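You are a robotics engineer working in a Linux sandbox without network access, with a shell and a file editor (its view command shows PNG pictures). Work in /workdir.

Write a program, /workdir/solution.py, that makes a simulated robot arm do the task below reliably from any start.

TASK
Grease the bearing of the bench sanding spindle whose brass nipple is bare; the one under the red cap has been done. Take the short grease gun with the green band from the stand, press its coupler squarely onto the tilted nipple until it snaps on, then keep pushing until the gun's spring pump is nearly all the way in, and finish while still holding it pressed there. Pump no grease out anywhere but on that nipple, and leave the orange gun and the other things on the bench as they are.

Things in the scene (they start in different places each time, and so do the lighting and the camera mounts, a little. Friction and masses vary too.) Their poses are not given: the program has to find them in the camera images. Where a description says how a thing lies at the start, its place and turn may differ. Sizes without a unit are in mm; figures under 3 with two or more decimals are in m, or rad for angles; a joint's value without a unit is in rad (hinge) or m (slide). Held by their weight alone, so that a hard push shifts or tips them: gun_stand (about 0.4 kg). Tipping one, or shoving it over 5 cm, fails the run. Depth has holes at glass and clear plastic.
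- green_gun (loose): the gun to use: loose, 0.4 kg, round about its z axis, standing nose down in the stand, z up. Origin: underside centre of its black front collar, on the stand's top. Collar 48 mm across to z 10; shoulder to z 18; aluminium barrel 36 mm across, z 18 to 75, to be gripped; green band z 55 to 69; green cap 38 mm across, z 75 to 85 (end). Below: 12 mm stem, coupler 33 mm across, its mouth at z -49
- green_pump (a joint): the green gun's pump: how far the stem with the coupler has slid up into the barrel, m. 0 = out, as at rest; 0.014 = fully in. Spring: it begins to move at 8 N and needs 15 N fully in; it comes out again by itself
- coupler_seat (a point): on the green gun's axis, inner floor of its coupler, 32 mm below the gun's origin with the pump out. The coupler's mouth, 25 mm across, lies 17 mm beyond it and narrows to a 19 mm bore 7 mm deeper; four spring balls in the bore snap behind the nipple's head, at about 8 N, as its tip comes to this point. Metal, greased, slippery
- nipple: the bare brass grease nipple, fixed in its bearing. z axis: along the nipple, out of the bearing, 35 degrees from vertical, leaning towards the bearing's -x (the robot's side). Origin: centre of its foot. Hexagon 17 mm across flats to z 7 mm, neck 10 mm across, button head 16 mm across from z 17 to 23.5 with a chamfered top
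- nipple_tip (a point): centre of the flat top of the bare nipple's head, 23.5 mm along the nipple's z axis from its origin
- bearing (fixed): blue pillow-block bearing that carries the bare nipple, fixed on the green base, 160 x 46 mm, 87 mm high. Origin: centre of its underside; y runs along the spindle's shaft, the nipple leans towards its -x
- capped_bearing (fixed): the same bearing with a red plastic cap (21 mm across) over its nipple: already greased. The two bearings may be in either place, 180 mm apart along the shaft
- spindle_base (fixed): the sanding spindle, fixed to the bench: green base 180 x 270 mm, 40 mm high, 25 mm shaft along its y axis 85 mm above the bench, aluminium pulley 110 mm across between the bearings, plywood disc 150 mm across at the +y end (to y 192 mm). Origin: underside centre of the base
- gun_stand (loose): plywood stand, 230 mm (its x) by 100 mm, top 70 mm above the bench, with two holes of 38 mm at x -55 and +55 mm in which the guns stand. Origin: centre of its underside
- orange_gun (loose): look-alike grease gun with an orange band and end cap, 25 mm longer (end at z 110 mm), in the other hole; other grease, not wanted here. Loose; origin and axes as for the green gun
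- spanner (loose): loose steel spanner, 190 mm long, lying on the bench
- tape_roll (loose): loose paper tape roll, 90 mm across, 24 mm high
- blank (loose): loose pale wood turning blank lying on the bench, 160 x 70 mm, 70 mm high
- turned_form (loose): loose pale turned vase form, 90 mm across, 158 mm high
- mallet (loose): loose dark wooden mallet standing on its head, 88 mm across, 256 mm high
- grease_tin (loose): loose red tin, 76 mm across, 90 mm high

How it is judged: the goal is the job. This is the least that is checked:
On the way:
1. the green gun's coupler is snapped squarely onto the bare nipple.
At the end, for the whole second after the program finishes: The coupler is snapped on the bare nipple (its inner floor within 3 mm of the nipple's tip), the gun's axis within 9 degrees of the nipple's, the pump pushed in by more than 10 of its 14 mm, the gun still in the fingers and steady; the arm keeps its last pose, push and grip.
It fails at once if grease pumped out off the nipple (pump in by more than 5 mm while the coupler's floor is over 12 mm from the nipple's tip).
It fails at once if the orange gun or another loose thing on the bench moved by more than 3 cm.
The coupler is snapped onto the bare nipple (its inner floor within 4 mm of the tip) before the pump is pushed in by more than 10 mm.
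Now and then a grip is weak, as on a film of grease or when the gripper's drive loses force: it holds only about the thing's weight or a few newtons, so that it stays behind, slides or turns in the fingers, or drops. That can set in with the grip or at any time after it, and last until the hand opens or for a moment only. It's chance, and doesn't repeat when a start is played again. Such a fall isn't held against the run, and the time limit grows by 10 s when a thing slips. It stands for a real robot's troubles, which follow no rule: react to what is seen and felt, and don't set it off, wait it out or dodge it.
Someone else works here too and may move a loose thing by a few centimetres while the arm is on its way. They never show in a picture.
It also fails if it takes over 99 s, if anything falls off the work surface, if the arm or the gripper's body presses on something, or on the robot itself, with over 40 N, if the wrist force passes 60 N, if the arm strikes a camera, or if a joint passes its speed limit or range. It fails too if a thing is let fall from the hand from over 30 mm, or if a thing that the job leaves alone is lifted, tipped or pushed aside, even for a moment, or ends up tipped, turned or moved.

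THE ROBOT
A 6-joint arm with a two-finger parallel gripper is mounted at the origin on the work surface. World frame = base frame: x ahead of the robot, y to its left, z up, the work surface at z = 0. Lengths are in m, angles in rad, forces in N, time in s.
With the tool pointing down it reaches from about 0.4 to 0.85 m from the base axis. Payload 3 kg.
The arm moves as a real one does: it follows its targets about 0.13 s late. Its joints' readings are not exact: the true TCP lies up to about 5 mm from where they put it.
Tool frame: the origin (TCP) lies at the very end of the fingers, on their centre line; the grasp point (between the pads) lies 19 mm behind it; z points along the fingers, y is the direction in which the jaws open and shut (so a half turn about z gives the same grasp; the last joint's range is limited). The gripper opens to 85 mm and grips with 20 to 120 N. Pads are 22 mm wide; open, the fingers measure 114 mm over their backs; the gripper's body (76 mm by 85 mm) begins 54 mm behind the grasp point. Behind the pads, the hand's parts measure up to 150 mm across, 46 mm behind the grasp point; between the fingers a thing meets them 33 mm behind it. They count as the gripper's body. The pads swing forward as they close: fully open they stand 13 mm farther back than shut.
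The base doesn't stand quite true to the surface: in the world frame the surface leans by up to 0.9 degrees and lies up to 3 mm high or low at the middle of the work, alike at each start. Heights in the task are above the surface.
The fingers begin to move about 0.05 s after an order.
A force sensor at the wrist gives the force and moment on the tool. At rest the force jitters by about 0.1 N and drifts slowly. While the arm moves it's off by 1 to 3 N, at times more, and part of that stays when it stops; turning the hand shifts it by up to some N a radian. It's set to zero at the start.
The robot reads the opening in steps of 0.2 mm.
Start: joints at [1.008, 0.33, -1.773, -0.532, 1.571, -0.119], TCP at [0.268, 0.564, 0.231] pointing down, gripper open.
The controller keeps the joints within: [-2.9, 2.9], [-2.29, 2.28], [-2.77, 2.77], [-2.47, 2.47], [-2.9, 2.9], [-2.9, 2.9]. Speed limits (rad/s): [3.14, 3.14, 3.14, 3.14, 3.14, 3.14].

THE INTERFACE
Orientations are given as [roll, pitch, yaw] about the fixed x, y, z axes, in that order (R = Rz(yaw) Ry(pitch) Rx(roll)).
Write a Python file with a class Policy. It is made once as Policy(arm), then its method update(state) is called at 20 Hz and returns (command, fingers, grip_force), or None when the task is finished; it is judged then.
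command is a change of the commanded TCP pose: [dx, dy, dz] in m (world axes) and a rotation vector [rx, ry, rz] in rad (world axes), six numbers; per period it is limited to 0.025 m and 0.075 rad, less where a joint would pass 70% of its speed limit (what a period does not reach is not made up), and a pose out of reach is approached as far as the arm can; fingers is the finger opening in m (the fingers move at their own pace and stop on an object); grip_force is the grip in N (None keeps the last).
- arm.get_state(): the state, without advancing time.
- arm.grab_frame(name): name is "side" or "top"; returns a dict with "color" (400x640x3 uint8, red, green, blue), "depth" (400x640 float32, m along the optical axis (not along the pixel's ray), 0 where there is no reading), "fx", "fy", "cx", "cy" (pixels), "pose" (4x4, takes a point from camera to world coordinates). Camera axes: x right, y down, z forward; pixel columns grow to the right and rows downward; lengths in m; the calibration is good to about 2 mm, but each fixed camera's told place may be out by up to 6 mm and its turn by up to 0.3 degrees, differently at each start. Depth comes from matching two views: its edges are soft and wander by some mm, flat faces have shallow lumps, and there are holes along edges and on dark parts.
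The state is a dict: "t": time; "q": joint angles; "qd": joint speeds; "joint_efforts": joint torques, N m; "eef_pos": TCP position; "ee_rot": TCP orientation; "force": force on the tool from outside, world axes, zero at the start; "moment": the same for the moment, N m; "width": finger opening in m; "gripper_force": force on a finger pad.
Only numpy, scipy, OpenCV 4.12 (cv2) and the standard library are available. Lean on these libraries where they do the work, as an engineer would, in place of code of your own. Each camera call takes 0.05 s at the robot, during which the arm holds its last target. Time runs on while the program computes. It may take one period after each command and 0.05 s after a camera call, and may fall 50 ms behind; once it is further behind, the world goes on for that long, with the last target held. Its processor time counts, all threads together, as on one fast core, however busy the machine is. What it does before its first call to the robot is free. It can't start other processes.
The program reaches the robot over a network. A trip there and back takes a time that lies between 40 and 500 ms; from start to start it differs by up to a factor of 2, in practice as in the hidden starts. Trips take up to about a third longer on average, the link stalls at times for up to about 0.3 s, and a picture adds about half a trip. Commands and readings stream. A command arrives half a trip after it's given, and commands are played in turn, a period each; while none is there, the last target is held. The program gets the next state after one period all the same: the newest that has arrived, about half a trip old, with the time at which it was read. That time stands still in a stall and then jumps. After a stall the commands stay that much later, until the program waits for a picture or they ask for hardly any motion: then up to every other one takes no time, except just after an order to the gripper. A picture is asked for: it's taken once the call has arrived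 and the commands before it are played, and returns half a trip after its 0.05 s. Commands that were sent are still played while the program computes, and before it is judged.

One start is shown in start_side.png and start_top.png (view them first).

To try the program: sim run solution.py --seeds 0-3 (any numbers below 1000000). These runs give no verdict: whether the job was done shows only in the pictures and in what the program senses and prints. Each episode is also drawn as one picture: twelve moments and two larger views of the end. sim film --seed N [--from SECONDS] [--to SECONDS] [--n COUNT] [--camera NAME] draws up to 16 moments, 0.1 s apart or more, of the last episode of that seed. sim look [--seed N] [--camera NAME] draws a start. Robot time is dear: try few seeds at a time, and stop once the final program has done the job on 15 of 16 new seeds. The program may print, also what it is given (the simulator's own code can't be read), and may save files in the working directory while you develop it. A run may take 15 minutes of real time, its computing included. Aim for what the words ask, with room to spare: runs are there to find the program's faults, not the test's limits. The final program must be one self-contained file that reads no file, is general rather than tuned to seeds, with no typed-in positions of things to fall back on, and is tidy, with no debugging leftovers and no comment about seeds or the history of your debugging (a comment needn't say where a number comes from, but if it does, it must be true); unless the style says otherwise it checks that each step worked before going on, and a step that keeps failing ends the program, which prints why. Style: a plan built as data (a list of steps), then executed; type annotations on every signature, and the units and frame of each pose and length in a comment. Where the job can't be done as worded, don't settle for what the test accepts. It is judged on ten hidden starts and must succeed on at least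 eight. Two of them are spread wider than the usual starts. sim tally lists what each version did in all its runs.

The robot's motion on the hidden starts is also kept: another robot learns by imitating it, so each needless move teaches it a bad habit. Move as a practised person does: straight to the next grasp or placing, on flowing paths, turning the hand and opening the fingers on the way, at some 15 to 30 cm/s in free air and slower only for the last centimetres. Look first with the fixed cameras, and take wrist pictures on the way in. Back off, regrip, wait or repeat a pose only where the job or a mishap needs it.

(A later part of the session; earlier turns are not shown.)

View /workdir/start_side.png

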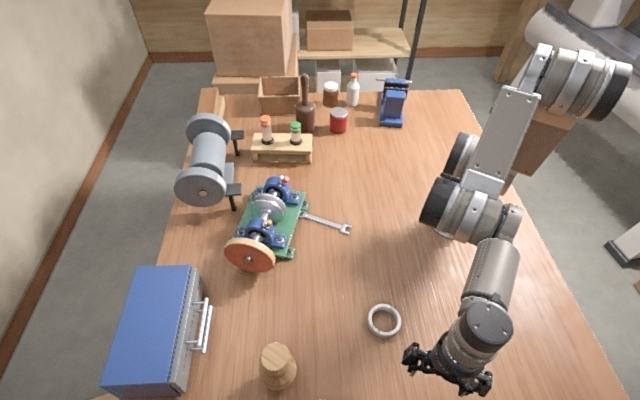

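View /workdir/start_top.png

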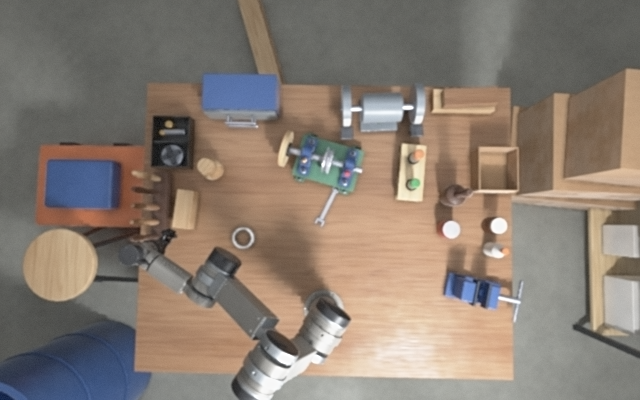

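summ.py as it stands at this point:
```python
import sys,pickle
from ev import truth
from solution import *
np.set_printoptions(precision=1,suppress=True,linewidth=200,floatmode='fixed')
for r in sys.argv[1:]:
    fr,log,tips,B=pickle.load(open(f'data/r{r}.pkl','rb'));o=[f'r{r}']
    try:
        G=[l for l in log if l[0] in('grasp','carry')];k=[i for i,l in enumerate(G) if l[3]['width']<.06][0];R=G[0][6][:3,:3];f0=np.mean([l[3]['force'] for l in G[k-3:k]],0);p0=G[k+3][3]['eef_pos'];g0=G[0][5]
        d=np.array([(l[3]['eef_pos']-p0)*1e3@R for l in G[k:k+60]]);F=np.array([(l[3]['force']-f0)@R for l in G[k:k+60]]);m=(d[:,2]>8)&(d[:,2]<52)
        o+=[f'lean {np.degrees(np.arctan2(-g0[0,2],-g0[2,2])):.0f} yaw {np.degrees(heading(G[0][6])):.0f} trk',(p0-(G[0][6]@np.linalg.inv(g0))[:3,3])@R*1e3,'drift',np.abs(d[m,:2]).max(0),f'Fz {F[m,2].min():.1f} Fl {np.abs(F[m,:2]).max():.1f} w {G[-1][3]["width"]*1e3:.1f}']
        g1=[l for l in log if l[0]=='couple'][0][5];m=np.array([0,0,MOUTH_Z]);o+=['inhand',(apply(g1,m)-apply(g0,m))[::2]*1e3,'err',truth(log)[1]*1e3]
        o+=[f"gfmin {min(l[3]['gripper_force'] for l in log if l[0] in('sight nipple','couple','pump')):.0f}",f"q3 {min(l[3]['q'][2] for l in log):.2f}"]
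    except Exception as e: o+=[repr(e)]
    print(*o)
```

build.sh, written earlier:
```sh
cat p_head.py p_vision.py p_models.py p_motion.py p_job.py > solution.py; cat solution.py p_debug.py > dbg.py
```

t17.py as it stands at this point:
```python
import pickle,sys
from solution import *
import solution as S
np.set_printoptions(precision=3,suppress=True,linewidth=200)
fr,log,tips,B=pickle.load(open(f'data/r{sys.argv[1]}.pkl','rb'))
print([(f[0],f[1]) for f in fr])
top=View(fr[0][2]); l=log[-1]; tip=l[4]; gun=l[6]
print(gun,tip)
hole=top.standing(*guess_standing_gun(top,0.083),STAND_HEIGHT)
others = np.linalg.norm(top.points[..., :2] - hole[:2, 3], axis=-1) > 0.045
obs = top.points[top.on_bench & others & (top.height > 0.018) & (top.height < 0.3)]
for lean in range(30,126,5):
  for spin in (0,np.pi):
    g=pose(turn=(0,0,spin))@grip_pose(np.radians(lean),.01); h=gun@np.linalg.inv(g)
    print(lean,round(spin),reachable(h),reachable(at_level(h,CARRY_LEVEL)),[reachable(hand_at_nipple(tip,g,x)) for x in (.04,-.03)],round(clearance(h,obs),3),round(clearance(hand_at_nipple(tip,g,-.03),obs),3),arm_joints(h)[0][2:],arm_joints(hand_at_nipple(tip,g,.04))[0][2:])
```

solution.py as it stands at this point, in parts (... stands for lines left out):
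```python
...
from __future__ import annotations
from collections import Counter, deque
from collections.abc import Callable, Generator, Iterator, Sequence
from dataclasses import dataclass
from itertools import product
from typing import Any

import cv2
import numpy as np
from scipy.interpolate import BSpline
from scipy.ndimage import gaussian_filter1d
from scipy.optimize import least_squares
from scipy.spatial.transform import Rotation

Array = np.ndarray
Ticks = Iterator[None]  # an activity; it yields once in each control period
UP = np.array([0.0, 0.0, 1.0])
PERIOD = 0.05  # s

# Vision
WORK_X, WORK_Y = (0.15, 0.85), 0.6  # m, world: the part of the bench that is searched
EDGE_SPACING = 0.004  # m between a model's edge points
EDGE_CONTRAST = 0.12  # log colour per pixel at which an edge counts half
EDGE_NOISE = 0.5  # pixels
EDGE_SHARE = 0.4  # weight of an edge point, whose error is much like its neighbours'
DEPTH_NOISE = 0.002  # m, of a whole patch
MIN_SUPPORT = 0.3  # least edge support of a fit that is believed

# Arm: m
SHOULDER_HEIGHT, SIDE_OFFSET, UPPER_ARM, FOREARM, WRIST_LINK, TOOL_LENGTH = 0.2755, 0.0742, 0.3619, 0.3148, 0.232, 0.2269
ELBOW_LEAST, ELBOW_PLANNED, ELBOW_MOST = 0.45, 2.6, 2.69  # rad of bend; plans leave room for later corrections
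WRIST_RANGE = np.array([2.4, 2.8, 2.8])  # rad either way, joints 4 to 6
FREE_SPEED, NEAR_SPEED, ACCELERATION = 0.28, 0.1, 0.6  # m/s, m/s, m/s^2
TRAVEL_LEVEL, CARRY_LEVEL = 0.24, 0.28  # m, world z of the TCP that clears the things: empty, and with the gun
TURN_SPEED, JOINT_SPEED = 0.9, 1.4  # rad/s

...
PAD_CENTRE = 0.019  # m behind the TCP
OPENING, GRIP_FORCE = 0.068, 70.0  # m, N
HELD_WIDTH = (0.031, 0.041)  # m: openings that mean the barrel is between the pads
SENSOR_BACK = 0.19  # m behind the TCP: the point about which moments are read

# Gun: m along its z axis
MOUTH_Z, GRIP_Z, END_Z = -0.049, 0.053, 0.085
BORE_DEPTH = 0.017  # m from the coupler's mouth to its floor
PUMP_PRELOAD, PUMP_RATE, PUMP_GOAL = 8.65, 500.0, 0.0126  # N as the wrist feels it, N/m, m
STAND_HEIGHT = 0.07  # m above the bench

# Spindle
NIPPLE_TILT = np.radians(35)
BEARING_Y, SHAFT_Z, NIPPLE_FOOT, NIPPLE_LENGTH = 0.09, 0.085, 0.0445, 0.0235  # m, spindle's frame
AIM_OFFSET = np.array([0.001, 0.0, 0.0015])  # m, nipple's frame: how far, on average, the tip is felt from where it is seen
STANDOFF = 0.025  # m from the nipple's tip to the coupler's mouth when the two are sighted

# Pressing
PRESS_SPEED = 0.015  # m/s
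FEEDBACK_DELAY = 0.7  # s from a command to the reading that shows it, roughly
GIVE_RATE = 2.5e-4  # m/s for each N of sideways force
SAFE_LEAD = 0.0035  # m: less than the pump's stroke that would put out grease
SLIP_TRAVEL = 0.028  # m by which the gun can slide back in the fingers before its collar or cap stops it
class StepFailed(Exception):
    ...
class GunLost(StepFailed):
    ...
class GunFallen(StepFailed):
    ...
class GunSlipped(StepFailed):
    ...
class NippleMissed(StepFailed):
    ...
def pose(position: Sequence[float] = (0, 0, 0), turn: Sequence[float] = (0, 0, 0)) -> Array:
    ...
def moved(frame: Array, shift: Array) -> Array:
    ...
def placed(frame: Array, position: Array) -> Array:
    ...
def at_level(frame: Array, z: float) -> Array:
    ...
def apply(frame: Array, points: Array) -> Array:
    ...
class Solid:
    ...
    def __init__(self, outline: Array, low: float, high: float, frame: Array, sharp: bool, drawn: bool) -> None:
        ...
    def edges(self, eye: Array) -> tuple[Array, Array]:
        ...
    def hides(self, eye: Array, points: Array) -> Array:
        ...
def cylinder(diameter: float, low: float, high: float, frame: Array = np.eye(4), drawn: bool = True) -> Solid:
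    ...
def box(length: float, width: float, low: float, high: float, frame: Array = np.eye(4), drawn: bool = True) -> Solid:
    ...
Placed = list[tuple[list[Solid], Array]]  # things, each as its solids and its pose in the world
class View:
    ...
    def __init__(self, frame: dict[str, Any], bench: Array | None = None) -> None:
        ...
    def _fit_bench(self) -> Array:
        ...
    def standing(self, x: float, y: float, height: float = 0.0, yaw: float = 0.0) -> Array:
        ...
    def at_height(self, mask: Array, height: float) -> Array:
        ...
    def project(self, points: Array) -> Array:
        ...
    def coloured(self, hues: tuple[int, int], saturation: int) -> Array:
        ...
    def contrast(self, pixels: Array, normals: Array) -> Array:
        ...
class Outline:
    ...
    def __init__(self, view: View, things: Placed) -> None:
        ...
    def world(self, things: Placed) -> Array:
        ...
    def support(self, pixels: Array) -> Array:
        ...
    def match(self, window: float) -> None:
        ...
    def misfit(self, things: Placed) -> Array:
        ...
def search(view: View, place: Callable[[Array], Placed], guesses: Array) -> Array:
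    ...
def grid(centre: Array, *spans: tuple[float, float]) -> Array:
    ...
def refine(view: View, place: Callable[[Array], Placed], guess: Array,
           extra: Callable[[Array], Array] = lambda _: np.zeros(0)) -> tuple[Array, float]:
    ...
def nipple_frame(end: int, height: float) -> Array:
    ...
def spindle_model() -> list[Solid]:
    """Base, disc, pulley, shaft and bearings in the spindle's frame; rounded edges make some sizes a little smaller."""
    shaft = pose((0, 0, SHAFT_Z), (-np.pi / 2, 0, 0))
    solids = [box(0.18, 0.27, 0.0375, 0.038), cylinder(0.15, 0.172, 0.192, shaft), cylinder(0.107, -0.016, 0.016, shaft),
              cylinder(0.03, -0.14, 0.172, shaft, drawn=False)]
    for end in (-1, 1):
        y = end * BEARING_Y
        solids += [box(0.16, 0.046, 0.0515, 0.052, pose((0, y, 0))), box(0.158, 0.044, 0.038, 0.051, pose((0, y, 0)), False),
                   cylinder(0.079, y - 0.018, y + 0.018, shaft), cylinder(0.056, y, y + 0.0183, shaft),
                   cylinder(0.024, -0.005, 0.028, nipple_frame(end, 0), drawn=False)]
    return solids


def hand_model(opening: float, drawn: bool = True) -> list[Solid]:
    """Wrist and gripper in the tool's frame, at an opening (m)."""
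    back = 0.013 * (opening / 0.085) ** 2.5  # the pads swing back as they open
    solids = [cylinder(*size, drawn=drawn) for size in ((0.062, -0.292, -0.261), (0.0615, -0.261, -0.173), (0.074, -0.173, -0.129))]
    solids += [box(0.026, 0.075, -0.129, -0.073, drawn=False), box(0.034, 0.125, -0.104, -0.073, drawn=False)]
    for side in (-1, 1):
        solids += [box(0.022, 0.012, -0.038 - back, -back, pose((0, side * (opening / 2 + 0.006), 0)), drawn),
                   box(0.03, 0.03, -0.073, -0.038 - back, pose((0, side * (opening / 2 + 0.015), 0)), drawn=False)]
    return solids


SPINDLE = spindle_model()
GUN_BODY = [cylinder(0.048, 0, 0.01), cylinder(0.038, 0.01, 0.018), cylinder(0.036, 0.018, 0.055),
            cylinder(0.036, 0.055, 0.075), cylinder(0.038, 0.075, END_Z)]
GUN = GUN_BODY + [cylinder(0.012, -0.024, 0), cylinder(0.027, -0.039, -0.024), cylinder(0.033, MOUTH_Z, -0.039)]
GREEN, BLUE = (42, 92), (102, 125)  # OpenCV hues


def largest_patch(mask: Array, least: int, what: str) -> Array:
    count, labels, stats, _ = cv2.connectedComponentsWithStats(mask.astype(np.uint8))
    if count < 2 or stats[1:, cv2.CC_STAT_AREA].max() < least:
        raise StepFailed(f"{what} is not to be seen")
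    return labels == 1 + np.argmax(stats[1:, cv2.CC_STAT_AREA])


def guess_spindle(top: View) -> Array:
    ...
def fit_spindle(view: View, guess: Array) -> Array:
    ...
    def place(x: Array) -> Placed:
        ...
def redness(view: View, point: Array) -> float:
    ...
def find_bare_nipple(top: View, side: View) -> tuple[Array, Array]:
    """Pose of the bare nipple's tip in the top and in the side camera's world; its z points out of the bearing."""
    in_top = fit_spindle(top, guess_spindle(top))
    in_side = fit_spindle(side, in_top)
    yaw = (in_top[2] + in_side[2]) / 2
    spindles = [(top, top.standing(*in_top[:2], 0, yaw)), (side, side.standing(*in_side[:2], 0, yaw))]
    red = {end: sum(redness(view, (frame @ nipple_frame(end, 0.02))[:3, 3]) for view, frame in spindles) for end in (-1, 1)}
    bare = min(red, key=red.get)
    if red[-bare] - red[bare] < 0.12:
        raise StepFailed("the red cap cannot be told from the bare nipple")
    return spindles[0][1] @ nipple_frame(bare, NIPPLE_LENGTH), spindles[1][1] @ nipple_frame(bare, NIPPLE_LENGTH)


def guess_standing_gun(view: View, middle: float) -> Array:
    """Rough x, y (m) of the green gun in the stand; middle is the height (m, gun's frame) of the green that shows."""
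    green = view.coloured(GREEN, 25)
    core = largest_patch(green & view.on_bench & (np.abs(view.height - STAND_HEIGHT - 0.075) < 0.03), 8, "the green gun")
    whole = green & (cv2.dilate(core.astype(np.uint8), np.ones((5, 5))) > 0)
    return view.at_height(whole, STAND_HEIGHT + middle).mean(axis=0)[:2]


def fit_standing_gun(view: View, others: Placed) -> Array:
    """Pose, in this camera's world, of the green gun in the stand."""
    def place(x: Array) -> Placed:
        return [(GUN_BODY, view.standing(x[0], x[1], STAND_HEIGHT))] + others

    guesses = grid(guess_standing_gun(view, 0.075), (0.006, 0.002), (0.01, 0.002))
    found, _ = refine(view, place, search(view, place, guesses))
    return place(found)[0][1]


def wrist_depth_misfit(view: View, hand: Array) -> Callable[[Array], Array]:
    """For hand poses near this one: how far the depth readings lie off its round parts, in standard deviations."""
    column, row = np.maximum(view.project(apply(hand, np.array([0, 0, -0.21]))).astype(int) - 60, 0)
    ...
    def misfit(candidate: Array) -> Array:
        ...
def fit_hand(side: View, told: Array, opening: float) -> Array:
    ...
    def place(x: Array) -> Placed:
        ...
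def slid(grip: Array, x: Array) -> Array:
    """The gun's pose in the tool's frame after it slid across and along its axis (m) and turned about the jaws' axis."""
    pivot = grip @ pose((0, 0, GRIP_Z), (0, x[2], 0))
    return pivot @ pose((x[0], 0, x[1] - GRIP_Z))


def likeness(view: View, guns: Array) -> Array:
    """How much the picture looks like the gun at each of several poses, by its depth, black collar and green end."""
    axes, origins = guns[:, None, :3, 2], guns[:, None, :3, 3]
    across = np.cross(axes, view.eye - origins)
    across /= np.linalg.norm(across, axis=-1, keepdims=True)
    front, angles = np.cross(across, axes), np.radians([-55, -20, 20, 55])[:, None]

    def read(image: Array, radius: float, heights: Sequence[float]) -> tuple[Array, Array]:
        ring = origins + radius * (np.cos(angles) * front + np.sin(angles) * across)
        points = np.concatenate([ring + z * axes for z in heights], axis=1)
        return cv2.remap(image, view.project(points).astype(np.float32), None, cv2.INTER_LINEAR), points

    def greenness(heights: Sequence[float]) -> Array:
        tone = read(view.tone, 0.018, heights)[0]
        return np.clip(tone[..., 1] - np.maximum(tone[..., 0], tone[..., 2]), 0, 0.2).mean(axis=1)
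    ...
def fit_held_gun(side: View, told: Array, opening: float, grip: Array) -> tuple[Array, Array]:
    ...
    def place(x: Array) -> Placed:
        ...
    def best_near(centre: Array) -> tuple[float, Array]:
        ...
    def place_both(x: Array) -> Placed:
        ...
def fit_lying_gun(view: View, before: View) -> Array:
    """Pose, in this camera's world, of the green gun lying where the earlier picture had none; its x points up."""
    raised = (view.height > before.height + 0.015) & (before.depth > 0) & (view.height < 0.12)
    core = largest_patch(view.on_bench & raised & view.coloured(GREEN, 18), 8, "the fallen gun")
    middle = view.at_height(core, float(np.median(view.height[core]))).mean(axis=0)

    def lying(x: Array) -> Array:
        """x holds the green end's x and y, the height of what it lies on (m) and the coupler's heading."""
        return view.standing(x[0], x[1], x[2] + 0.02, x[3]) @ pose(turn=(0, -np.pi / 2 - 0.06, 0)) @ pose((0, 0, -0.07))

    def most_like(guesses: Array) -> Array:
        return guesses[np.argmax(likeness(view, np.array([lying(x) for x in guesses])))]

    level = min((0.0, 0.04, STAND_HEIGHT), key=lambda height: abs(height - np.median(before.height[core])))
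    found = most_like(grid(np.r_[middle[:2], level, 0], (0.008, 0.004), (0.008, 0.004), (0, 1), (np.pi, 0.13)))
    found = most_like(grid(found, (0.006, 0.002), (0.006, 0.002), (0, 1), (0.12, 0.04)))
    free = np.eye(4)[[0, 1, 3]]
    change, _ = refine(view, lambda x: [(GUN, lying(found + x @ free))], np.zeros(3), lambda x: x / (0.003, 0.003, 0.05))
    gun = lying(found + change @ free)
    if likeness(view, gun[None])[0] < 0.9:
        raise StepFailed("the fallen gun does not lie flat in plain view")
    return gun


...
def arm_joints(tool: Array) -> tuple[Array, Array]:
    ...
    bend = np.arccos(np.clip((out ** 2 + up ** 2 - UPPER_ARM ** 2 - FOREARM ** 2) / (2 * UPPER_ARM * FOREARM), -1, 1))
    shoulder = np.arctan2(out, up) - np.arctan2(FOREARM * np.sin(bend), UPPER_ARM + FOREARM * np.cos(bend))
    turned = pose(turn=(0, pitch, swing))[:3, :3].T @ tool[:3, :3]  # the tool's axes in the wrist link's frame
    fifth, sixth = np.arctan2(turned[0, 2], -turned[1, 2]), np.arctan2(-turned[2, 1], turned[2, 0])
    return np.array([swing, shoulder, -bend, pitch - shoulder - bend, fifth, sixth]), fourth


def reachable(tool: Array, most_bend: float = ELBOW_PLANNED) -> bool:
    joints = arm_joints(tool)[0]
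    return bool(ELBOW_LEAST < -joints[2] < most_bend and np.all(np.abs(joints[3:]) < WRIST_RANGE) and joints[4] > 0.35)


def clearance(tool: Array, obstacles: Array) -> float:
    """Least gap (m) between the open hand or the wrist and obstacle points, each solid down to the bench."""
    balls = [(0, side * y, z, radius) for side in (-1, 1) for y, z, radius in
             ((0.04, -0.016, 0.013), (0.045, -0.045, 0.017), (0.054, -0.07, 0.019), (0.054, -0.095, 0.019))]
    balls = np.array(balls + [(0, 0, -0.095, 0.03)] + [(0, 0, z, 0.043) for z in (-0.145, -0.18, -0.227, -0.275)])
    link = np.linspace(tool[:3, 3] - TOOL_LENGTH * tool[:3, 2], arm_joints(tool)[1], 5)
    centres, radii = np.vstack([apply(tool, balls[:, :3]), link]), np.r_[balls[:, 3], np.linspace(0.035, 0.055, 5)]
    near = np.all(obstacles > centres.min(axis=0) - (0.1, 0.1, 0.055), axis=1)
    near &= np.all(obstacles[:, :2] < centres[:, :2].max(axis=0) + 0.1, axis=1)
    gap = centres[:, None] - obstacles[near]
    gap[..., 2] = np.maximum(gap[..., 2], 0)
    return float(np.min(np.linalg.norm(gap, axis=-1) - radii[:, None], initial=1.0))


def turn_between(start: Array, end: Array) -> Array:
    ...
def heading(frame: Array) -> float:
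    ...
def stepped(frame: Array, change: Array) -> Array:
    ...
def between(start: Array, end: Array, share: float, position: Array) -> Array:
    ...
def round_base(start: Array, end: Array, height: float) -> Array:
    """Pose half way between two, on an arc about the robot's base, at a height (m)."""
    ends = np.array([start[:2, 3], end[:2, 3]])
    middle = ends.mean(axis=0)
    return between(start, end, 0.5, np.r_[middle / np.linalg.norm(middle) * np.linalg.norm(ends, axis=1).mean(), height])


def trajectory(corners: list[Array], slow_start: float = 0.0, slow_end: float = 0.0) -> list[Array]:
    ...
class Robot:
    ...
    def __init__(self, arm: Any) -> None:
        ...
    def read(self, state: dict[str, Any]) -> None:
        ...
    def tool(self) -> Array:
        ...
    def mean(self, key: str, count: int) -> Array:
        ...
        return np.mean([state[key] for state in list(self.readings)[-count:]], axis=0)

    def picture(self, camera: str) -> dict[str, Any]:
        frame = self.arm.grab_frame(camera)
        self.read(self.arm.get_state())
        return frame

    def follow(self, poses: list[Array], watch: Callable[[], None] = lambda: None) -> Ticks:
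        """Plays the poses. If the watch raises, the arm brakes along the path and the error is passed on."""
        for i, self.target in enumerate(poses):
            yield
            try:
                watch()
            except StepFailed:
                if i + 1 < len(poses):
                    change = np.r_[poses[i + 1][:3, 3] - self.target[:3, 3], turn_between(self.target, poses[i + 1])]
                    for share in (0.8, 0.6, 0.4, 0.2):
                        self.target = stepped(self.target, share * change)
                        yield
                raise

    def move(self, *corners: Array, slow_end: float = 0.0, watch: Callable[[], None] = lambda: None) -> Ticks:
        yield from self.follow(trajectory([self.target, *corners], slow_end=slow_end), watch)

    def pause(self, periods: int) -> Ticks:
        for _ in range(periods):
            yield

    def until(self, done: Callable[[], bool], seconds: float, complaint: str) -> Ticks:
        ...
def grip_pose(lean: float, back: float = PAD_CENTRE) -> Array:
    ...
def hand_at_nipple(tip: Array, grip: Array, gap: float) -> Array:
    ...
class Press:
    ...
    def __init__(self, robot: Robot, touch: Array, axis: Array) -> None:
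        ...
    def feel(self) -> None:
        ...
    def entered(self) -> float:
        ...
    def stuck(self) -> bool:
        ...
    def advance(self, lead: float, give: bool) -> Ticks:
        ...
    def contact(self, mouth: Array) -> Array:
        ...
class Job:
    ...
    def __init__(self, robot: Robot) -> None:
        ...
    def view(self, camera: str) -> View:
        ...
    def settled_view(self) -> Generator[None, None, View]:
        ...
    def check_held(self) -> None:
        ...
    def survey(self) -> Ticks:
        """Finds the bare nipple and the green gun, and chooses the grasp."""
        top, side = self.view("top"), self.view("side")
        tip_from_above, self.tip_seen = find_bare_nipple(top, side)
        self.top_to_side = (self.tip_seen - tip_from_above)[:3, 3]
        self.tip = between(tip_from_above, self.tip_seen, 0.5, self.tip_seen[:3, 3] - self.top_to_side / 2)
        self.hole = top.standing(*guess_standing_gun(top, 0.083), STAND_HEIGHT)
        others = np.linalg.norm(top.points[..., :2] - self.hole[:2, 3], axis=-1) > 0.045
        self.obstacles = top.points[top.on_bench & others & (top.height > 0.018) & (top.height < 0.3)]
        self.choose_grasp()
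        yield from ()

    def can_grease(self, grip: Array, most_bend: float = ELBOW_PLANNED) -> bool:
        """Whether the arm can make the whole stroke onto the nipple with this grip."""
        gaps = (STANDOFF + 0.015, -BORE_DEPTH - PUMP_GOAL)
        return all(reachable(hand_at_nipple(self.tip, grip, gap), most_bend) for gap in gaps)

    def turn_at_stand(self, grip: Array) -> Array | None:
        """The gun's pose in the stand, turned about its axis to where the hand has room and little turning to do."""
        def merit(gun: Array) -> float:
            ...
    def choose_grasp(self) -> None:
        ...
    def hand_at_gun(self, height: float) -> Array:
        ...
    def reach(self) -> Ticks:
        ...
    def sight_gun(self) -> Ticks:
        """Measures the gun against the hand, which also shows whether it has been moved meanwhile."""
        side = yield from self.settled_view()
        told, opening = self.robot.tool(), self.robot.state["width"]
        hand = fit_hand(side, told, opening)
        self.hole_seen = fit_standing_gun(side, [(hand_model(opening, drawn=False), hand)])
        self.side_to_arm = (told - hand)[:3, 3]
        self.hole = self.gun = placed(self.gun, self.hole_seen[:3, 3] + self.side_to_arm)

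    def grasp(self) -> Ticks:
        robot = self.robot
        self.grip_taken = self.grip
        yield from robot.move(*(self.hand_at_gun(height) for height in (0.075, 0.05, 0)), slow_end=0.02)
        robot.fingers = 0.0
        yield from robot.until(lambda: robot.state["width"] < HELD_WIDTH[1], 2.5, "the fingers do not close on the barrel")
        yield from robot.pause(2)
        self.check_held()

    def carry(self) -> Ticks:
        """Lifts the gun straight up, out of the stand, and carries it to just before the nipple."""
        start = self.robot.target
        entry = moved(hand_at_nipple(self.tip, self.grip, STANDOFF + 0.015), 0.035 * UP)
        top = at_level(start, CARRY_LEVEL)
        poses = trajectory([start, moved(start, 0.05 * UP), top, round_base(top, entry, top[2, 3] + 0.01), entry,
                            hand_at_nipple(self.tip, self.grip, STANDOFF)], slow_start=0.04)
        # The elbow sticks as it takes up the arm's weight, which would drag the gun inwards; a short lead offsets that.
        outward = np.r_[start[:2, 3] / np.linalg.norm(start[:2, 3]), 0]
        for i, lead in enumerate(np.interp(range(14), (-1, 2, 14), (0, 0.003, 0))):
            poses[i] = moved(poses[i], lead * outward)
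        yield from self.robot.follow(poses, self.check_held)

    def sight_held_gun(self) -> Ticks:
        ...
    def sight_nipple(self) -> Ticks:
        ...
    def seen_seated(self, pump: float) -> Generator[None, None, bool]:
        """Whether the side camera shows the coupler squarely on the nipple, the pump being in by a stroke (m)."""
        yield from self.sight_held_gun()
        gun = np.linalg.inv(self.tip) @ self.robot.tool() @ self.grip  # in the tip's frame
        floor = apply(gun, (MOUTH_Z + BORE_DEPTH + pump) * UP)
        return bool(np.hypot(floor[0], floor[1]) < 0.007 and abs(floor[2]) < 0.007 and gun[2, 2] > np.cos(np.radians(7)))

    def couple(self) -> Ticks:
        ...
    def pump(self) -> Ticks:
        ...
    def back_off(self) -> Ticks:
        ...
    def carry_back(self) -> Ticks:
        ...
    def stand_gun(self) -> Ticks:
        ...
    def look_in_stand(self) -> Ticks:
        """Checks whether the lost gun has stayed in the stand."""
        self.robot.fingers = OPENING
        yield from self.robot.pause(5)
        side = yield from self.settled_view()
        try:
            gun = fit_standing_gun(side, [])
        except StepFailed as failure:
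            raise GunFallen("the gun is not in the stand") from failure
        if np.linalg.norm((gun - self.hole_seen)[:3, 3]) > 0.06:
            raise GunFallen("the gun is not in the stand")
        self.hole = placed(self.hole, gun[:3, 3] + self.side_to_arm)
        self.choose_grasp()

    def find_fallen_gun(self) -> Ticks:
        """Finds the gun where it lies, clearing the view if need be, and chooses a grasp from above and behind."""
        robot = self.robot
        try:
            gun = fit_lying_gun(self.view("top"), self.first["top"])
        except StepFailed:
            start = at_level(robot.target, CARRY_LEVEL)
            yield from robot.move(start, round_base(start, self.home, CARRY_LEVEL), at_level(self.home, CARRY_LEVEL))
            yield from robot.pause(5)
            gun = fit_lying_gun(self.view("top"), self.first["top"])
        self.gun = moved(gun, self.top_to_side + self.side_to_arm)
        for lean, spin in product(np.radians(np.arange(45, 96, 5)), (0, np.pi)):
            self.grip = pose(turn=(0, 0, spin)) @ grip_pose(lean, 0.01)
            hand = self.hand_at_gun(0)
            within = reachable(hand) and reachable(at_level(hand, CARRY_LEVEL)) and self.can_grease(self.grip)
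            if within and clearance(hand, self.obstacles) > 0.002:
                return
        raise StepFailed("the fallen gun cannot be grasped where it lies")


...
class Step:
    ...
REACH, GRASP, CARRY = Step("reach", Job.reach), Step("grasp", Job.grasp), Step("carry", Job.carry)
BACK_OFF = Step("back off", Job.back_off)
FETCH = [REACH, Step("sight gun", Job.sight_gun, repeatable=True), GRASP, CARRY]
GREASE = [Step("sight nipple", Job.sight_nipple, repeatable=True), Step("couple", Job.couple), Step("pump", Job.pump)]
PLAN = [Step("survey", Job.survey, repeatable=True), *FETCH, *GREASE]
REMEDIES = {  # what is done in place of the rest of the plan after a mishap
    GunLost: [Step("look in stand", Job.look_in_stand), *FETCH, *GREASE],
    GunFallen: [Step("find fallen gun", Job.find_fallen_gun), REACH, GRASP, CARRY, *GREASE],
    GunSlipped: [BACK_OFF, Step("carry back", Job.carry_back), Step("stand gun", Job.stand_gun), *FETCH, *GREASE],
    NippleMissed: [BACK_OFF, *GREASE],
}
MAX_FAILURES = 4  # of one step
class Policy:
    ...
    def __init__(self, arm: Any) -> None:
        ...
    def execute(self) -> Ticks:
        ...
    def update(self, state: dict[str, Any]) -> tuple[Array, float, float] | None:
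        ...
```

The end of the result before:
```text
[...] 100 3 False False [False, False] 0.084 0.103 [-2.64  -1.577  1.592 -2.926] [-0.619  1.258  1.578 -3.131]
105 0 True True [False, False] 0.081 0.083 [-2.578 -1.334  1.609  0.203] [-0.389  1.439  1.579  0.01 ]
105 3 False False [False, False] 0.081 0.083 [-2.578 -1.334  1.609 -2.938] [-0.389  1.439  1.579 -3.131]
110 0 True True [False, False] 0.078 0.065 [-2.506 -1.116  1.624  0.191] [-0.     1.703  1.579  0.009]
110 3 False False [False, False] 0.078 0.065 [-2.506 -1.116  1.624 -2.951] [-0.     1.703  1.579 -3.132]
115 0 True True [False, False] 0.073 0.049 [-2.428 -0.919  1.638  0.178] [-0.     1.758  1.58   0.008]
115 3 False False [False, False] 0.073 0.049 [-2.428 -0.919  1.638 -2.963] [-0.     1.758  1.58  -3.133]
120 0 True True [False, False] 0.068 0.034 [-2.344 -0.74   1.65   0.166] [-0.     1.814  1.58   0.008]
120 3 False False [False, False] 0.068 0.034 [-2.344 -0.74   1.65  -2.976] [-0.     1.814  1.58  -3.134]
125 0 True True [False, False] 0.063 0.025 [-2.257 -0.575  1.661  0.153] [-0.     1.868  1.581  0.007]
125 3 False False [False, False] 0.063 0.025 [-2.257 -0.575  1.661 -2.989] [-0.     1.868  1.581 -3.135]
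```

```bash
cd /workdir && awk 'length>120{print FILENAME":"FNR": "length}' p_head.py p_vision.py p_models.py p_motion.py p_job.py; python3 -m pyflakes solution.py 2>&1 | head; cat > tsup.py <<'E'
import pickle,glob
import solution as S
from solution import *
o=S.refine; last=[]
def r(*a,**k):
    x=o(*a,**k); last.append(x[1]); return x
S.refine=r
for i in range(19):
    fr,log,tips,B=pickle.load(open(f'data/r{i}.pkl','rb'))
    for n,c,f,st,j in fr:
        if n in('sight gun','look in stand'):
            v=View(f,B['side']); told=pose(st['eef_pos'],st['ee_rot'])
            try:
                oth=[(hand_model(st['width'],False),fit_hand(v,told,st['width']))] if n=='sight gun' else []
                g=fit_standing_gun(v,oth); print(i,n,round(last[-1],2),((g-j['hole'])[:2,3]*1e3).round(0) if 'hole' in j else '')
            except StepFailed as e: print(i,n,e)
E
python3 tsup.py
```

```text
p_head.py:37: 121
p_head.py:59: 124
p_models.py:12: 121
p_models.py:16: 125
p_models.py:25: 132
p_models.py:85: 124
p_models.py:95: 121
p_models.py:148: 121
p_models.py:230: 121
p_motion.py:64: 121
p_job.py:170: 123
p_job.py:215: 121
solution.py:20:1: 'scipy.spatial.transform.Rotation' imported but unused
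0 sight gun 0.58 
1 sight gun 0.65 
2 sight gun 0.58 
3 sight gun 0.69 
4 sight gun 0.66 
5 sight gun 0.66 
6 sight gun 0.68 
7 sight gun 0.65 
8 sight gun 0.62 
9 sight gun 0.6 
10 sight gun 0.59 
11 sight gun 0.6 
11 sight gun 0.59 
12 sight gun 0.62 [13. -6.]
13 sight gun 0.69 [ -7. -13.]
13 look in stand 0.38 [172. 502.]
14 sight gun 0.57 [10. -8.]
14 look in stand 0.62 [ 3. -3.]
14 sight gun 0.57 [ 3. -3.]
15 sight gun 0.6 [-3. -2.]
16 sight gun 0.69 [ -7. -13.]
16 look in stand 0.37 [171. 501.]
17 sight gun 0.69 [ 8. -7.]
17 look in stand the green gun is not to be seen
18 sight gun 0.64 [12. -2.]
18 sight gun 0.63 [ 3. -6.]
```

```bash
cd /workdir && cat > tg.py <<'E'
import pickle
from solution import *
for i in range(19):
    fr,log,tips,B=pickle.load(open(f'data/r{i}.pkl','rb'))
    for n,c,f,st,j in fr:
        if n in('sight gun','look in stand') or (n,c)==('survey','top'):
            v=View(f,B[c]); m=v.coloured(GREEN,25)&v.on_bench&(np.abs(v.height-STAND_HEIGHT-.075)<.03)
            k,lab,stt,cen=cv2.connectedComponentsWithStats(m.astype(np.uint8))
            o=np.argsort(-stt[1:,4])[:3]+1
            print(i,n,[(int(stt[a,4]),v.points[lab==a].mean(0).round(2).tolist()) for a in o].__repr__().replace('000000','')[:200])
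E
python3 tg.py | sed -E 's/([0-9]\.[0-9]{2})[0-9]+/\1/g'
```

View /workdir/start_side.png

```text
0 survey [(71, [0.62, -0.25, 0.15]), (1, [0.61, 0.07, 0.10])]
0 sight gun [(79, [0.62, -0.25, 0.14])]
1 survey [(85, [0.34, -0.23, 0.14])]
1 sight gun [(46, [0.34, -0.23, 0.14])]
2 survey [(71, [0.62, -0.25, 0.15]), (1, [0.61, 0.07, 0.10])]
2 sight gun [(81, [0.62, -0.25, 0.14])]
3 survey [(87, [0.50, -0.38, 0.15])]
3 sight gun [(54, [0.51, -0.38, 0.15]), (3, [0.62, 0.07, 0.11])]
4 survey [(69, [0.46, -0.20, 0.15]), (1, [0.54, 0.15, 0.12]), (1, [0.55, 0.15, 0.11])]
4 sight gun [(81, [0.46, -0.20, 0.15]), (6, [0.52, 0.17, 0.11]), (1, [0.54, 0.17, 0.11])]
5 survey [(82, [0.52, -0.40, 0.14]), (3, [0.61, 0.03, 0.10])]
5 sight gun [(39, [0.54, -0.38, 0.15])]
6 survey [(69, [0.43, -0.18, 0.15])]
6 sight gun [(45, [0.43, -0.18, 0.15])]
7 survey [(74, [0.40, -0.31, 0.15]), (9, [0.62, 0.15, 0.12]), (1, [0.57, 0.15, 0.11])]
7 sight gun [(44, [0.40, -0.31, 0.15])]
8 survey [(70, [0.34, -0.31, 0.14]), (2, [0.64, 0.15, 0.11]), (2, [0.63, 0.15, 0.11])]
8 sight gun [(50, [0.34, -0.28, 0.15]), (6, [0.66, 0.18, 0.11])]
9 survey [(74, [0.50, -0.28, 0.15])]
9 sight gun [(57, [0.50, -0.28, 0.14])]
10 survey [(69, [0.49, -0.28, 0.15])]
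10 sight gun [(35, [0.49, -0.28, 0.15])]
11 survey [(80, [0.58, -0.36, 0.15]), (11, [0.58, 0.21, 0.11]), (3, [0.54, 0.23, 0.11])]
11 sight gun [(56, [0.62, -0.34, 0.14]), (20, [0.62, 0.25, 0.11]), (1, [0.52, 0.25, 0.10])]
11 sight gun [(73, [0.58, -0.34, 0.14]), (19, [0.62, 0.25, 0.11])]
12 survey [(72, [0.36, -0.31, 0.14])]
12 sight gun [(40, [0.37, -0.31, 0.15])]
13 survey [(69, [0.46, -0.23, 0.15]), (16, [0.63, 0.21, 0.12]), (1, [0.67, 0.23, 0.11])]
13 sight gun [(40, [0.46, -0.23, 0.15]), (18, [0.64, 0.25, 0.11])]
13 look in stand [(18, [0.64, 0.23, 0.11])]
14 survey [(65, [0.62, -0.23, 0.15])]
14 sight gun [(90, [0.62, -0.23, 0.15])]
14 look in stand [(86, [0.62, -0.23, 0.15]), (1, [0.50, -0.01, 0.11])]
14 sight gun [(82, [0.62, -0.23, 0.15])]
15 survey [(63, [0.37, -0.25, 0.15])]
15 sight gun [(54, [0.37, -0.25, 0.15]), (3, [0.63, 0.10, 0.11])]
16 survey [(69, [0.46, -0.23, 0.15]), (16, [0.63, 0.21, 0.12]), (1, [0.67, 0.23, 0.11])]
16 sight gun [(41, [0.46, -0.23, 0.15]), (15, [0.63, 0.23, 0.11]), (1, [0.66, 0.23, 0.10])]
16 look in stand [(16, [0.64, 0.23, 0.11])]
17 survey [(75, [0.40, -0.31, 0.14])]
17 sight gun [(72, [0.40, -0.31, 0.15])]
17 look in stand []
18 survey [(66, [0.43, -0.38, 0.15])]
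18 sight gun [(50, [0.44, -0.38, 0.15]), (4, [0.68, 0.10, 0.11])]
18 sight gun [(53, [0.44, -0.37, 0.15]), (3, [0.68, 0.10, 0.11])]
```

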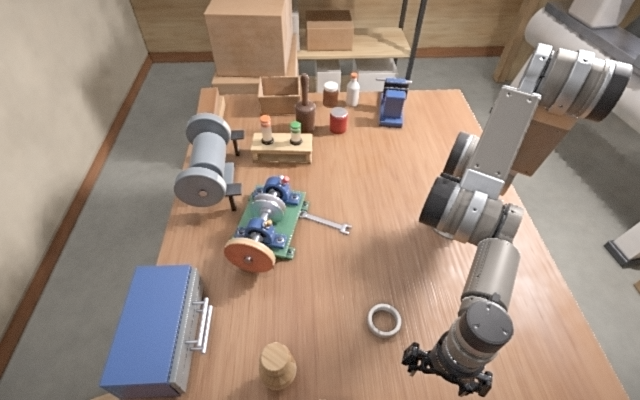

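```bash
cd /workdir && cat > tg2.py <<'E'
import pickle
from solution import *
np.set_printoptions(precision=0,suppress=True)
for i in range(19):
    fr,log,tips,B=pickle.load(open(f'data/r{i}.pkl','rb'))
    o=[i]
    for n,c,f,st,j in fr:
        if c=='side' and n in('sight gun','survey'):
            v=View(f,B['side']); told=pose(st['eef_pos'],st['ee_rot'])
            oth=[(hand_model(st['width'],False),fit_hand(v,told,st['width']))] if n=='sight gun' else []
            try: o+=[n,fit_standing_gun(v,oth)[:2,3]*1e3]
            except StepFailed as e: o+=[e]
    print(*o)
E
python3 tg2.py
```

```text
0 survey [ 624. -263.] sight gun [ 624. -263.]
1 survey [ 340. -243.] sight gun [ 340. -243.]
2 survey [ 624. -263.] sight gun [ 624. -263.]
3 survey [ 518. -382.] sight gun [ 518. -383.]
4 survey [ 470. -198.] sight gun [ 470. -199.]
5 survey [ 540. -398.] sight gun [ 541. -399.]
6 survey [ 431. -194.] sight gun [ 431. -194.]
7 survey [ 408. -321.] sight gun [ 407. -321.]
8 survey [ 350. -297.] sight gun [ 350. -297.]
9 survey [ 510. -288.] sight gun [ 510. -288.]
10 survey [ 489. -285.] sight gun [ 489. -285.]
11 survey [ 597. -362.] sight gun [ 596. -359.] sight gun [ 595. -356.]
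12 survey [ 368. -309.] sight gun [ 368. -311.]
13 survey [ 468. -237.] sight gun [ 468. -238.]
14 survey [ 625. -243.] sight gun [ 626. -243.] sight gun [ 626. -242.]
15 survey [ 371. -260.] sight gun [ 371. -259.]
16 survey [ 468. -237.] sight gun [ 468. -237.]
17 survey [ 415. -306.] sight gun [ 415. -306.]
18 survey [ 450. -385.] sight gun [ 449. -385.] sight gun [ 448. -385.]
```

```bash
cd /workdir && cat > ed.py <<'E'
def sub(f,a,b):
    s=open(f).read(); assert s.count(a)==1,(f,a,s.count(a)); open(f,'w').write(s.replace(a,b))
H,V,M,O,J='p_head.py','p_vision.py','p_models.py','p_motion.py','p_job.py'
sub(H,"from scipy.spatial.transform import Rotation\n","")
sub(H,"SHOULDER_HEIGHT, SIDE_OFFSET, UPPER_ARM, FOREARM, WRIST_LINK, TOOL_LENGTH = 0.2755, 0.0742, 0.3619, 0.3148, 0.232, 0.2269",
"SHOULDER_HEIGHT, SIDE_OFFSET = 0.2755, 0.0742\nUPPER_ARM, FOREARM, WRIST_LINK, TOOL_LENGTH = 0.3619, 0.3148, 0.232, 0.2269")
sub(H,"# m, nipple's frame: how far, on average, the tip is felt from where it is seen","# m, nipple's frame: mean offset of the felt tip from the seen one")
sub(H,"8.65, 500.0, 0.0126","8.65, 500.0, 0.0132")
sub(H,"MIN_SUPPORT = 0.3  # least edge support of a fit that is believed\n","MIN_SUPPORT = 0.3  # least edge support of a fit that is believed\nMOVED_MOST = 0.1  # m from its last known place within which the standing gun is looked for\n")
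sub(M,'"""Base, disc, pulley, shaft and bearings in the spindle\'s frame; rounded edges make some sizes a little smaller."""','"""Base, disc, pulley, shaft and bearings; m, in the spindle\'s frame. Rounded edges make some a little smaller."""')
sub(M,"""    solids = [box(0.18, 0.27, 0.0375, 0.038), cylinder(0.15, 0.172, 0.192, shaft), cylinder(0.107, -0.016, 0.016, shaft),
              cylinder(0.03, -0.14, 0.172, shaft, drawn=False)]""","""    solids = [box(0.18, 0.27, 0.0375, 0.038), cylinder(0.15, 0.172, 0.192, shaft),
              cylinder(0.107, -0.016, 0.016, shaft), cylinder(0.03, -0.14, 0.172, shaft, drawn=False)]""")
sub(M,"box(0.16, 0.046, 0.0515, 0.052, pose((0, y, 0))), box(0.158, 0.044, 0.038, 0.051, pose((0, y, 0)), False),","box(0.16, 0.046, 0.0515, 0.052, pose((0, y, 0))),\n                   box(0.158, 0.044, 0.038, 0.051, pose((0, y, 0)), drawn=False),")
sub(M,'"""Wrist and gripper in the tool\'s frame, at an opening (m)."""','"""Wrist and gripper at an opening; m, in the tool\'s frame."""')
sub(M,"solids = [cylinder(*size, drawn=drawn) for size in ((0.062, -0.292, -0.261), (0.0615, -0.261, -0.173), (0.074, -0.173, -0.129))]","solids = [cylinder(*size, drawn=drawn) for size in\n              ((0.062, -0.292, -0.261), (0.0615, -0.261, -0.173), (0.074, -0.173, -0.129))]")
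sub(M,"SPINDLE = spindle_model()\n","SPINDLE = spindle_model()\n# The gun: m, in its own frame\n")
sub(M,"red = {end: sum(redness(view, (frame @ nipple_frame(end, 0.02))[:3, 3]) for view, frame in spindles) for end in (-1, 1)}","red = {end: sum(redness(view, (frame @ nipple_frame(end, 0.02))[:3, 3]) for view, frame in spindles)\n           for end in (-1, 1)}")
sub(M,'''def guess_standing_gun(view: View, middle: float) -> Array:
    """Rough x, y (m) of the green gun in the stand; middle is the height (m, gun's frame) of the green that shows."""
    green = view.coloured(GREEN, 25)
    core = largest_patch(green & view.on_bench & (np.abs(view.height - STAND_HEIGHT - 0.075) < 0.03), 8, "the green gun")
''','''def guess_standing_gun(view: View, area: Array, middle: float) -> Array:
    """Rough x, y (m) of the green gun in the stand, within a mask of pixels.

    middle is the height (m, gun's frame) of the centre of the green that this camera sees.
    """
    green = view.coloured(GREEN, 25)
    core = largest_patch(green & area & (np.abs(view.height - STAND_HEIGHT - 0.075) < 0.03), 8, "the green gun")
''')
sub(M,'''def fit_standing_gun(view: View, others: Placed) -> Array:
    """Pose, in this camera's world, of the green gun in the stand."""''','''def fit_standing_gun(view: View, expected: Array, others: Placed) -> Array:
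    """Pose, in this camera's world, of the green gun in the stand; it is looked for about the expected pose."""''')
sub(M,'''    guesses = grid(guess_standing_gun(view, 0.075), (0.006, 0.002), (0.01, 0.002))
    found, _ = refine(view, place, search(view, place, guesses))
''','''    area = view.on_bench & (np.linalg.norm(view.points[..., :2] - expected[:2, 3], axis=-1) < MOVED_MOST)
    guesses = grid(guess_standing_gun(view, area, 0.075), (0.006, 0.002), (0.01, 0.002))
    found, support = refine(view, place, search(view, place, guesses))
    if support < MIN_SUPPORT:
        raise StepFailed("the gun's outline does not match the picture")
''')
sub(M,"after it slid across and along its axis (m) and turned about the jaws' axis.","after sliding across and along its axis (m) and turning between the pads.")
sub(M,"    change, _ = refine(view, lambda x: [(GUN, lying(found + x @ free))], np.zeros(3), lambda x: x / (0.003, 0.003, 0.05))","    change, _ = refine(view, lambda x: [(GUN, lying(found + x @ free))], np.zeros(3),\n                       lambda x: x / (0.003, 0.003, 0.05))")
sub(M,"def largest_patch(mask: Array, least: int, what: str) -> Array:\n",'def largest_patch(mask: Array, least: int, what: str) -> Array:\n    """The mask\'s largest connected part, which must have at least so many pixels."""\n')
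sub(M,"    def read(image: Array, radius: float, heights: Sequence[float]) -> tuple[Array, Array]:\n",'    def read(image: Array, radius: float, heights: Sequence[float]) -> tuple[Array, Array]:\n        """The image\'s values, and the world points, on rings about each gun\'s axis; m, in the gun\'s frame."""\n')
sub(O,"    balls = [(0, side * y, z, radius)","    # Each ball is x, y, z and radius; m, in the tool's frame.\n    balls = [(0, side * y, z, radius)")
sub(O,"    return between(start, end, 0.5, np.r_[middle / np.linalg.norm(middle) * np.linalg.norm(ends, axis=1).mean(), height])","    radius = np.linalg.norm(ends, axis=1).mean()\n    return between(start, end, 0.5, np.r_[radius * middle / np.linalg.norm(middle), height])")
sub(O,"most_bend: float = ELBOW_PLANNED) -> bool:\n    joints",'most_bend: float = ELBOW_PLANNED) -> bool:\n    """Whether the arm can take the tool pose with its joints well within their ranges."""\n    joints')
sub(O,"watch: Callable[[], None] = lambda: None) -> Ticks:\n        yield from self.follow",'watch: Callable[[], None] = lambda: None) -> Ticks:\n        """Moves the tool past the corner poses to the last of them, slowly for the last slow_end metres."""\n        yield from self.follow')
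sub(J,"guess_standing_gun(top, 0.083)","guess_standing_gun(top, top.on_bench, 0.083)")
sub(J,"fit_standing_gun(side, [(hand_model","fit_standing_gun(side, self.hole, [(hand_model")
sub(J,'''            gun = fit_standing_gun(side, [])
        except StepFailed as failure:
            raise GunFallen("the gun is not in the stand") from failure
        if np.linalg.norm((gun - self.hole_seen)[:3, 3]) > 0.06:
            raise GunFallen("the gun is not in the stand")
''','''            gun = fit_standing_gun(side, self.hole_seen, [])
        except StepFailed as failure:
            raise GunFallen("the gun is not in the stand") from failure
''')
sub(J,"    def grasp(self) -> Ticks:\n",'    def grasp(self) -> Ticks:\n        """Comes down on the gun and closes the fingers on its barrel."""\n')
sub(J,"        # The elbow sticks as it takes up the arm's weight, which would drag the gun inwards; a short lead offsets that.","        # The elbow sticks as the lift begins, which would drag the gun inwards; a short lead offsets that.")
sub(J,"        return bool(np.hypot(floor[0], floor[1]) < 0.007 and abs(floor[2]) < 0.007 and gun[2, 2] > np.cos(np.radians(7)))","        square = gun[2, 2] > np.cos(np.radians(7))\n        return bool(square and np.hypot(floor[0], floor[1]) < 0.007 and abs(floor[2]) < 0.007)")
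sub(J,'''        for lean, spin in product(np.radians(np.arange(45, 96, 5)), (0, np.pi)):''','''        for bend, lean, spin in product((ELBOW_PLANNED, ELBOW_MOST), np.radians(np.arange(45, 101, 5)), (0, np.pi)):''')
sub(J,'''            within = reachable(hand) and reachable(at_level(hand, CARRY_LEVEL)) and self.can_grease(self.grip)
            if within and clearance(hand, self.obstacles) > 0.002:
                return''','''            within = all(reachable(moved(hand, height * UP), bend) for height in (0, 0.08, CARRY_LEVEL - hand[2, 3]))
            if within and self.can_grease(self.grip):
                pressing = hand_at_nipple(self.tip, self.grip, -BORE_DEPTH - PUMP_GOAL)
                if min(clearance(hand, self.obstacles), clearance(pressing, self.obstacles)) > 0.002:
                    return''')
E
python3 ed.py && sh build.sh && awk 'length>120{print FILENAME":"FNR": "length": "$0}' solution.py; python3 -m pyflakes solution.py; sed -i 's/guess_standing_gun(top,0.083)/guess_standing_gun(top,top.on_bench,0.083)/' t17.py; cat mk.sh; grep -n "guess_standing_gun\|fit_standing_gun" *.py | grep -v "^solution\|^dbg\|^f_\|^p_"|head
```

```text
solution.py:866: 123:         yield from robot.until(lambda: robot.state["width"] < HELD_WIDTH[1], 2.5, "the fingers do not close on the barrel")
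mk () 
{ 
    ( cat dbg.py;
    echo "FAULT=$2";
    cat p_fault.py ) > f_$1.py
}
ed.py:19:sub(M,'''def guess_standing_gun(view: View, middle: float) -> Array:
ed.py:23:''','''def guess_standing_gun(view: View, area: Array, middle: float) -> Array:
ed.py:31:sub(M,'''def fit_standing_gun(view: View, others: Placed) -> Array:
ed.py:32:    """Pose, in this camera's world, of the green gun in the stand."""''','''def fit_standing_gun(view: View, expected: Array, others: Placed) -> Array:
ed.py:34:sub(M,'''    guesses = grid(guess_standing_gun(view, 0.075), (0.006, 0.002), (0.01, 0.002))
ed.py:37:    guesses = grid(guess_standing_gun(view, area, 0.075), (0.006, 0.002), (0.01, 0.002))
ed.py:50:sub(J,"guess_standing_gun(top, 0.083)","guess_standing_gun(top, top.on_bench, 0.083)")
ed.py:51:sub(J,"fit_standing_gun(side, [(hand_model","fit_standing_gun(side, self.hole, [(hand_model")
ed.py:52:sub(J,'''            gun = fit_standing_gun(side, [])
ed.py:57:''','''            gun = fit_standing_gun(side, self.hole_seen, [])
```

```bash
cd /workdir && sed -i 's/HELD_WIDTH\[1\], 2.5, "the fingers do not close on the barrel")/HELD_WIDTH[1], 2.5, "the fingers do not close")/' p_job.py && sh build.sh && tail -22 f_drop.py | grep FAULT= ; grep "^FAULT" f_drop.py; . ./mk.sh; F=$(grep "^FAULT" f_drop.py | cut -d= -f2); mk drop "$F"; sim run f_drop.py --seeds 17; sim run dbg.py --seeds 21,25; python3 summ.py 19 20 21
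```

```text
FAULT=('open','carry',32,6,.046)
FAULT=('open','carry',32,6,.046)
seed 17: ran (22.37 s, 0.96 s of it while the program computed)
  peaks (forces smoothed over 0.04 s; joint_speed as a share of its limit): {'wrist_N': 11.68, 'joint_speed': 0.45}
  printed:
    carry: the gun is not between the pads
    look in stand: the gun is not in the stand
    sight nipple: the gun has slipped in the fingers
    carry back: the gun cannot be put back the way it lies in the hand
    Stopped: the step 'carry back' cannot be completed
    log 19 [('reach', 0.0), ('sight gun', 5.3), ('grasp', 5.5), ('carry', 8.2), ('look in stand', 10.9), ('reach', 11.5), ('grasp', 15.1), ('carry', 16.8), ('sight nipple', 19.7), ('carry back', 19.9)]
seed 17 drawn, picture: /workdir/pics/film_26_17.png
1 run
seed 21: ran (22.07 s, 0.94 s of it while the program computed)
  peaks (forces smoothed over 0.04 s; joint_speed as a share of its limit): {'wrist_N': 12.57, 'joint_speed': 0.44}
  printed:
    Done: the coupler is on the nipple and the pump in by 12.3 mm
    log 21 [('reach', 0.0), ('sight gun', 5.9), ('grasp', 6.1), ('carry', 8.7), ('sight nipple', 11.7), ('couple', 12.0), ('pump', 18.4)]
seed 25: ran (20.47 s, 0.59 s of it while the program computed)
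  peaks (forces smoothed over 0.04 s; joint_speed as a share of its limit): {'wrist_N': 29.33, 'joint_speed': 0.31}
  printed:
    Done: the coupler is on the nipple and the pump in by 12.6 mm
    log 20 [('reach', 0.0), ('sight gun', 5.5), ('grasp', 5.8), ('carry', 8.1), ('sight nipple', 10.9), ('couple', 11.2), ('pump', 17.0)]
seed 21 drawn, picture: /workdir/pics/film_28_21.png
seed 25 drawn, picture: /workdir/pics/film_28_25.png
2 run
r19 lean 7 yaw 0 trk [-0.0 -1.2  1.4] drift [1.9 1.8] Fz -4.4 Fl 1.1 w 34.0 IndexError('list index out of range')
r20 lean 32 yaw -30 trk [ 0.3 -0.2  1.1] drift [0.8 0.1] Fz -4.5 Fl 0.9 w 34.6 inhand [-0.2  3.4] err [-0.8 -1.1 -0.1] gfmin 70 q3 -2.61
r21 lean 35 yaw 0 trk [0.1 0.2 0.8] drift [1.2 0.7] Fz -4.2 Fl 0.8 w 34.6 inhand [-2.0  1.6] err [ 1.1 -2.2  2.0] gfmin 70 q3 -2.62
```

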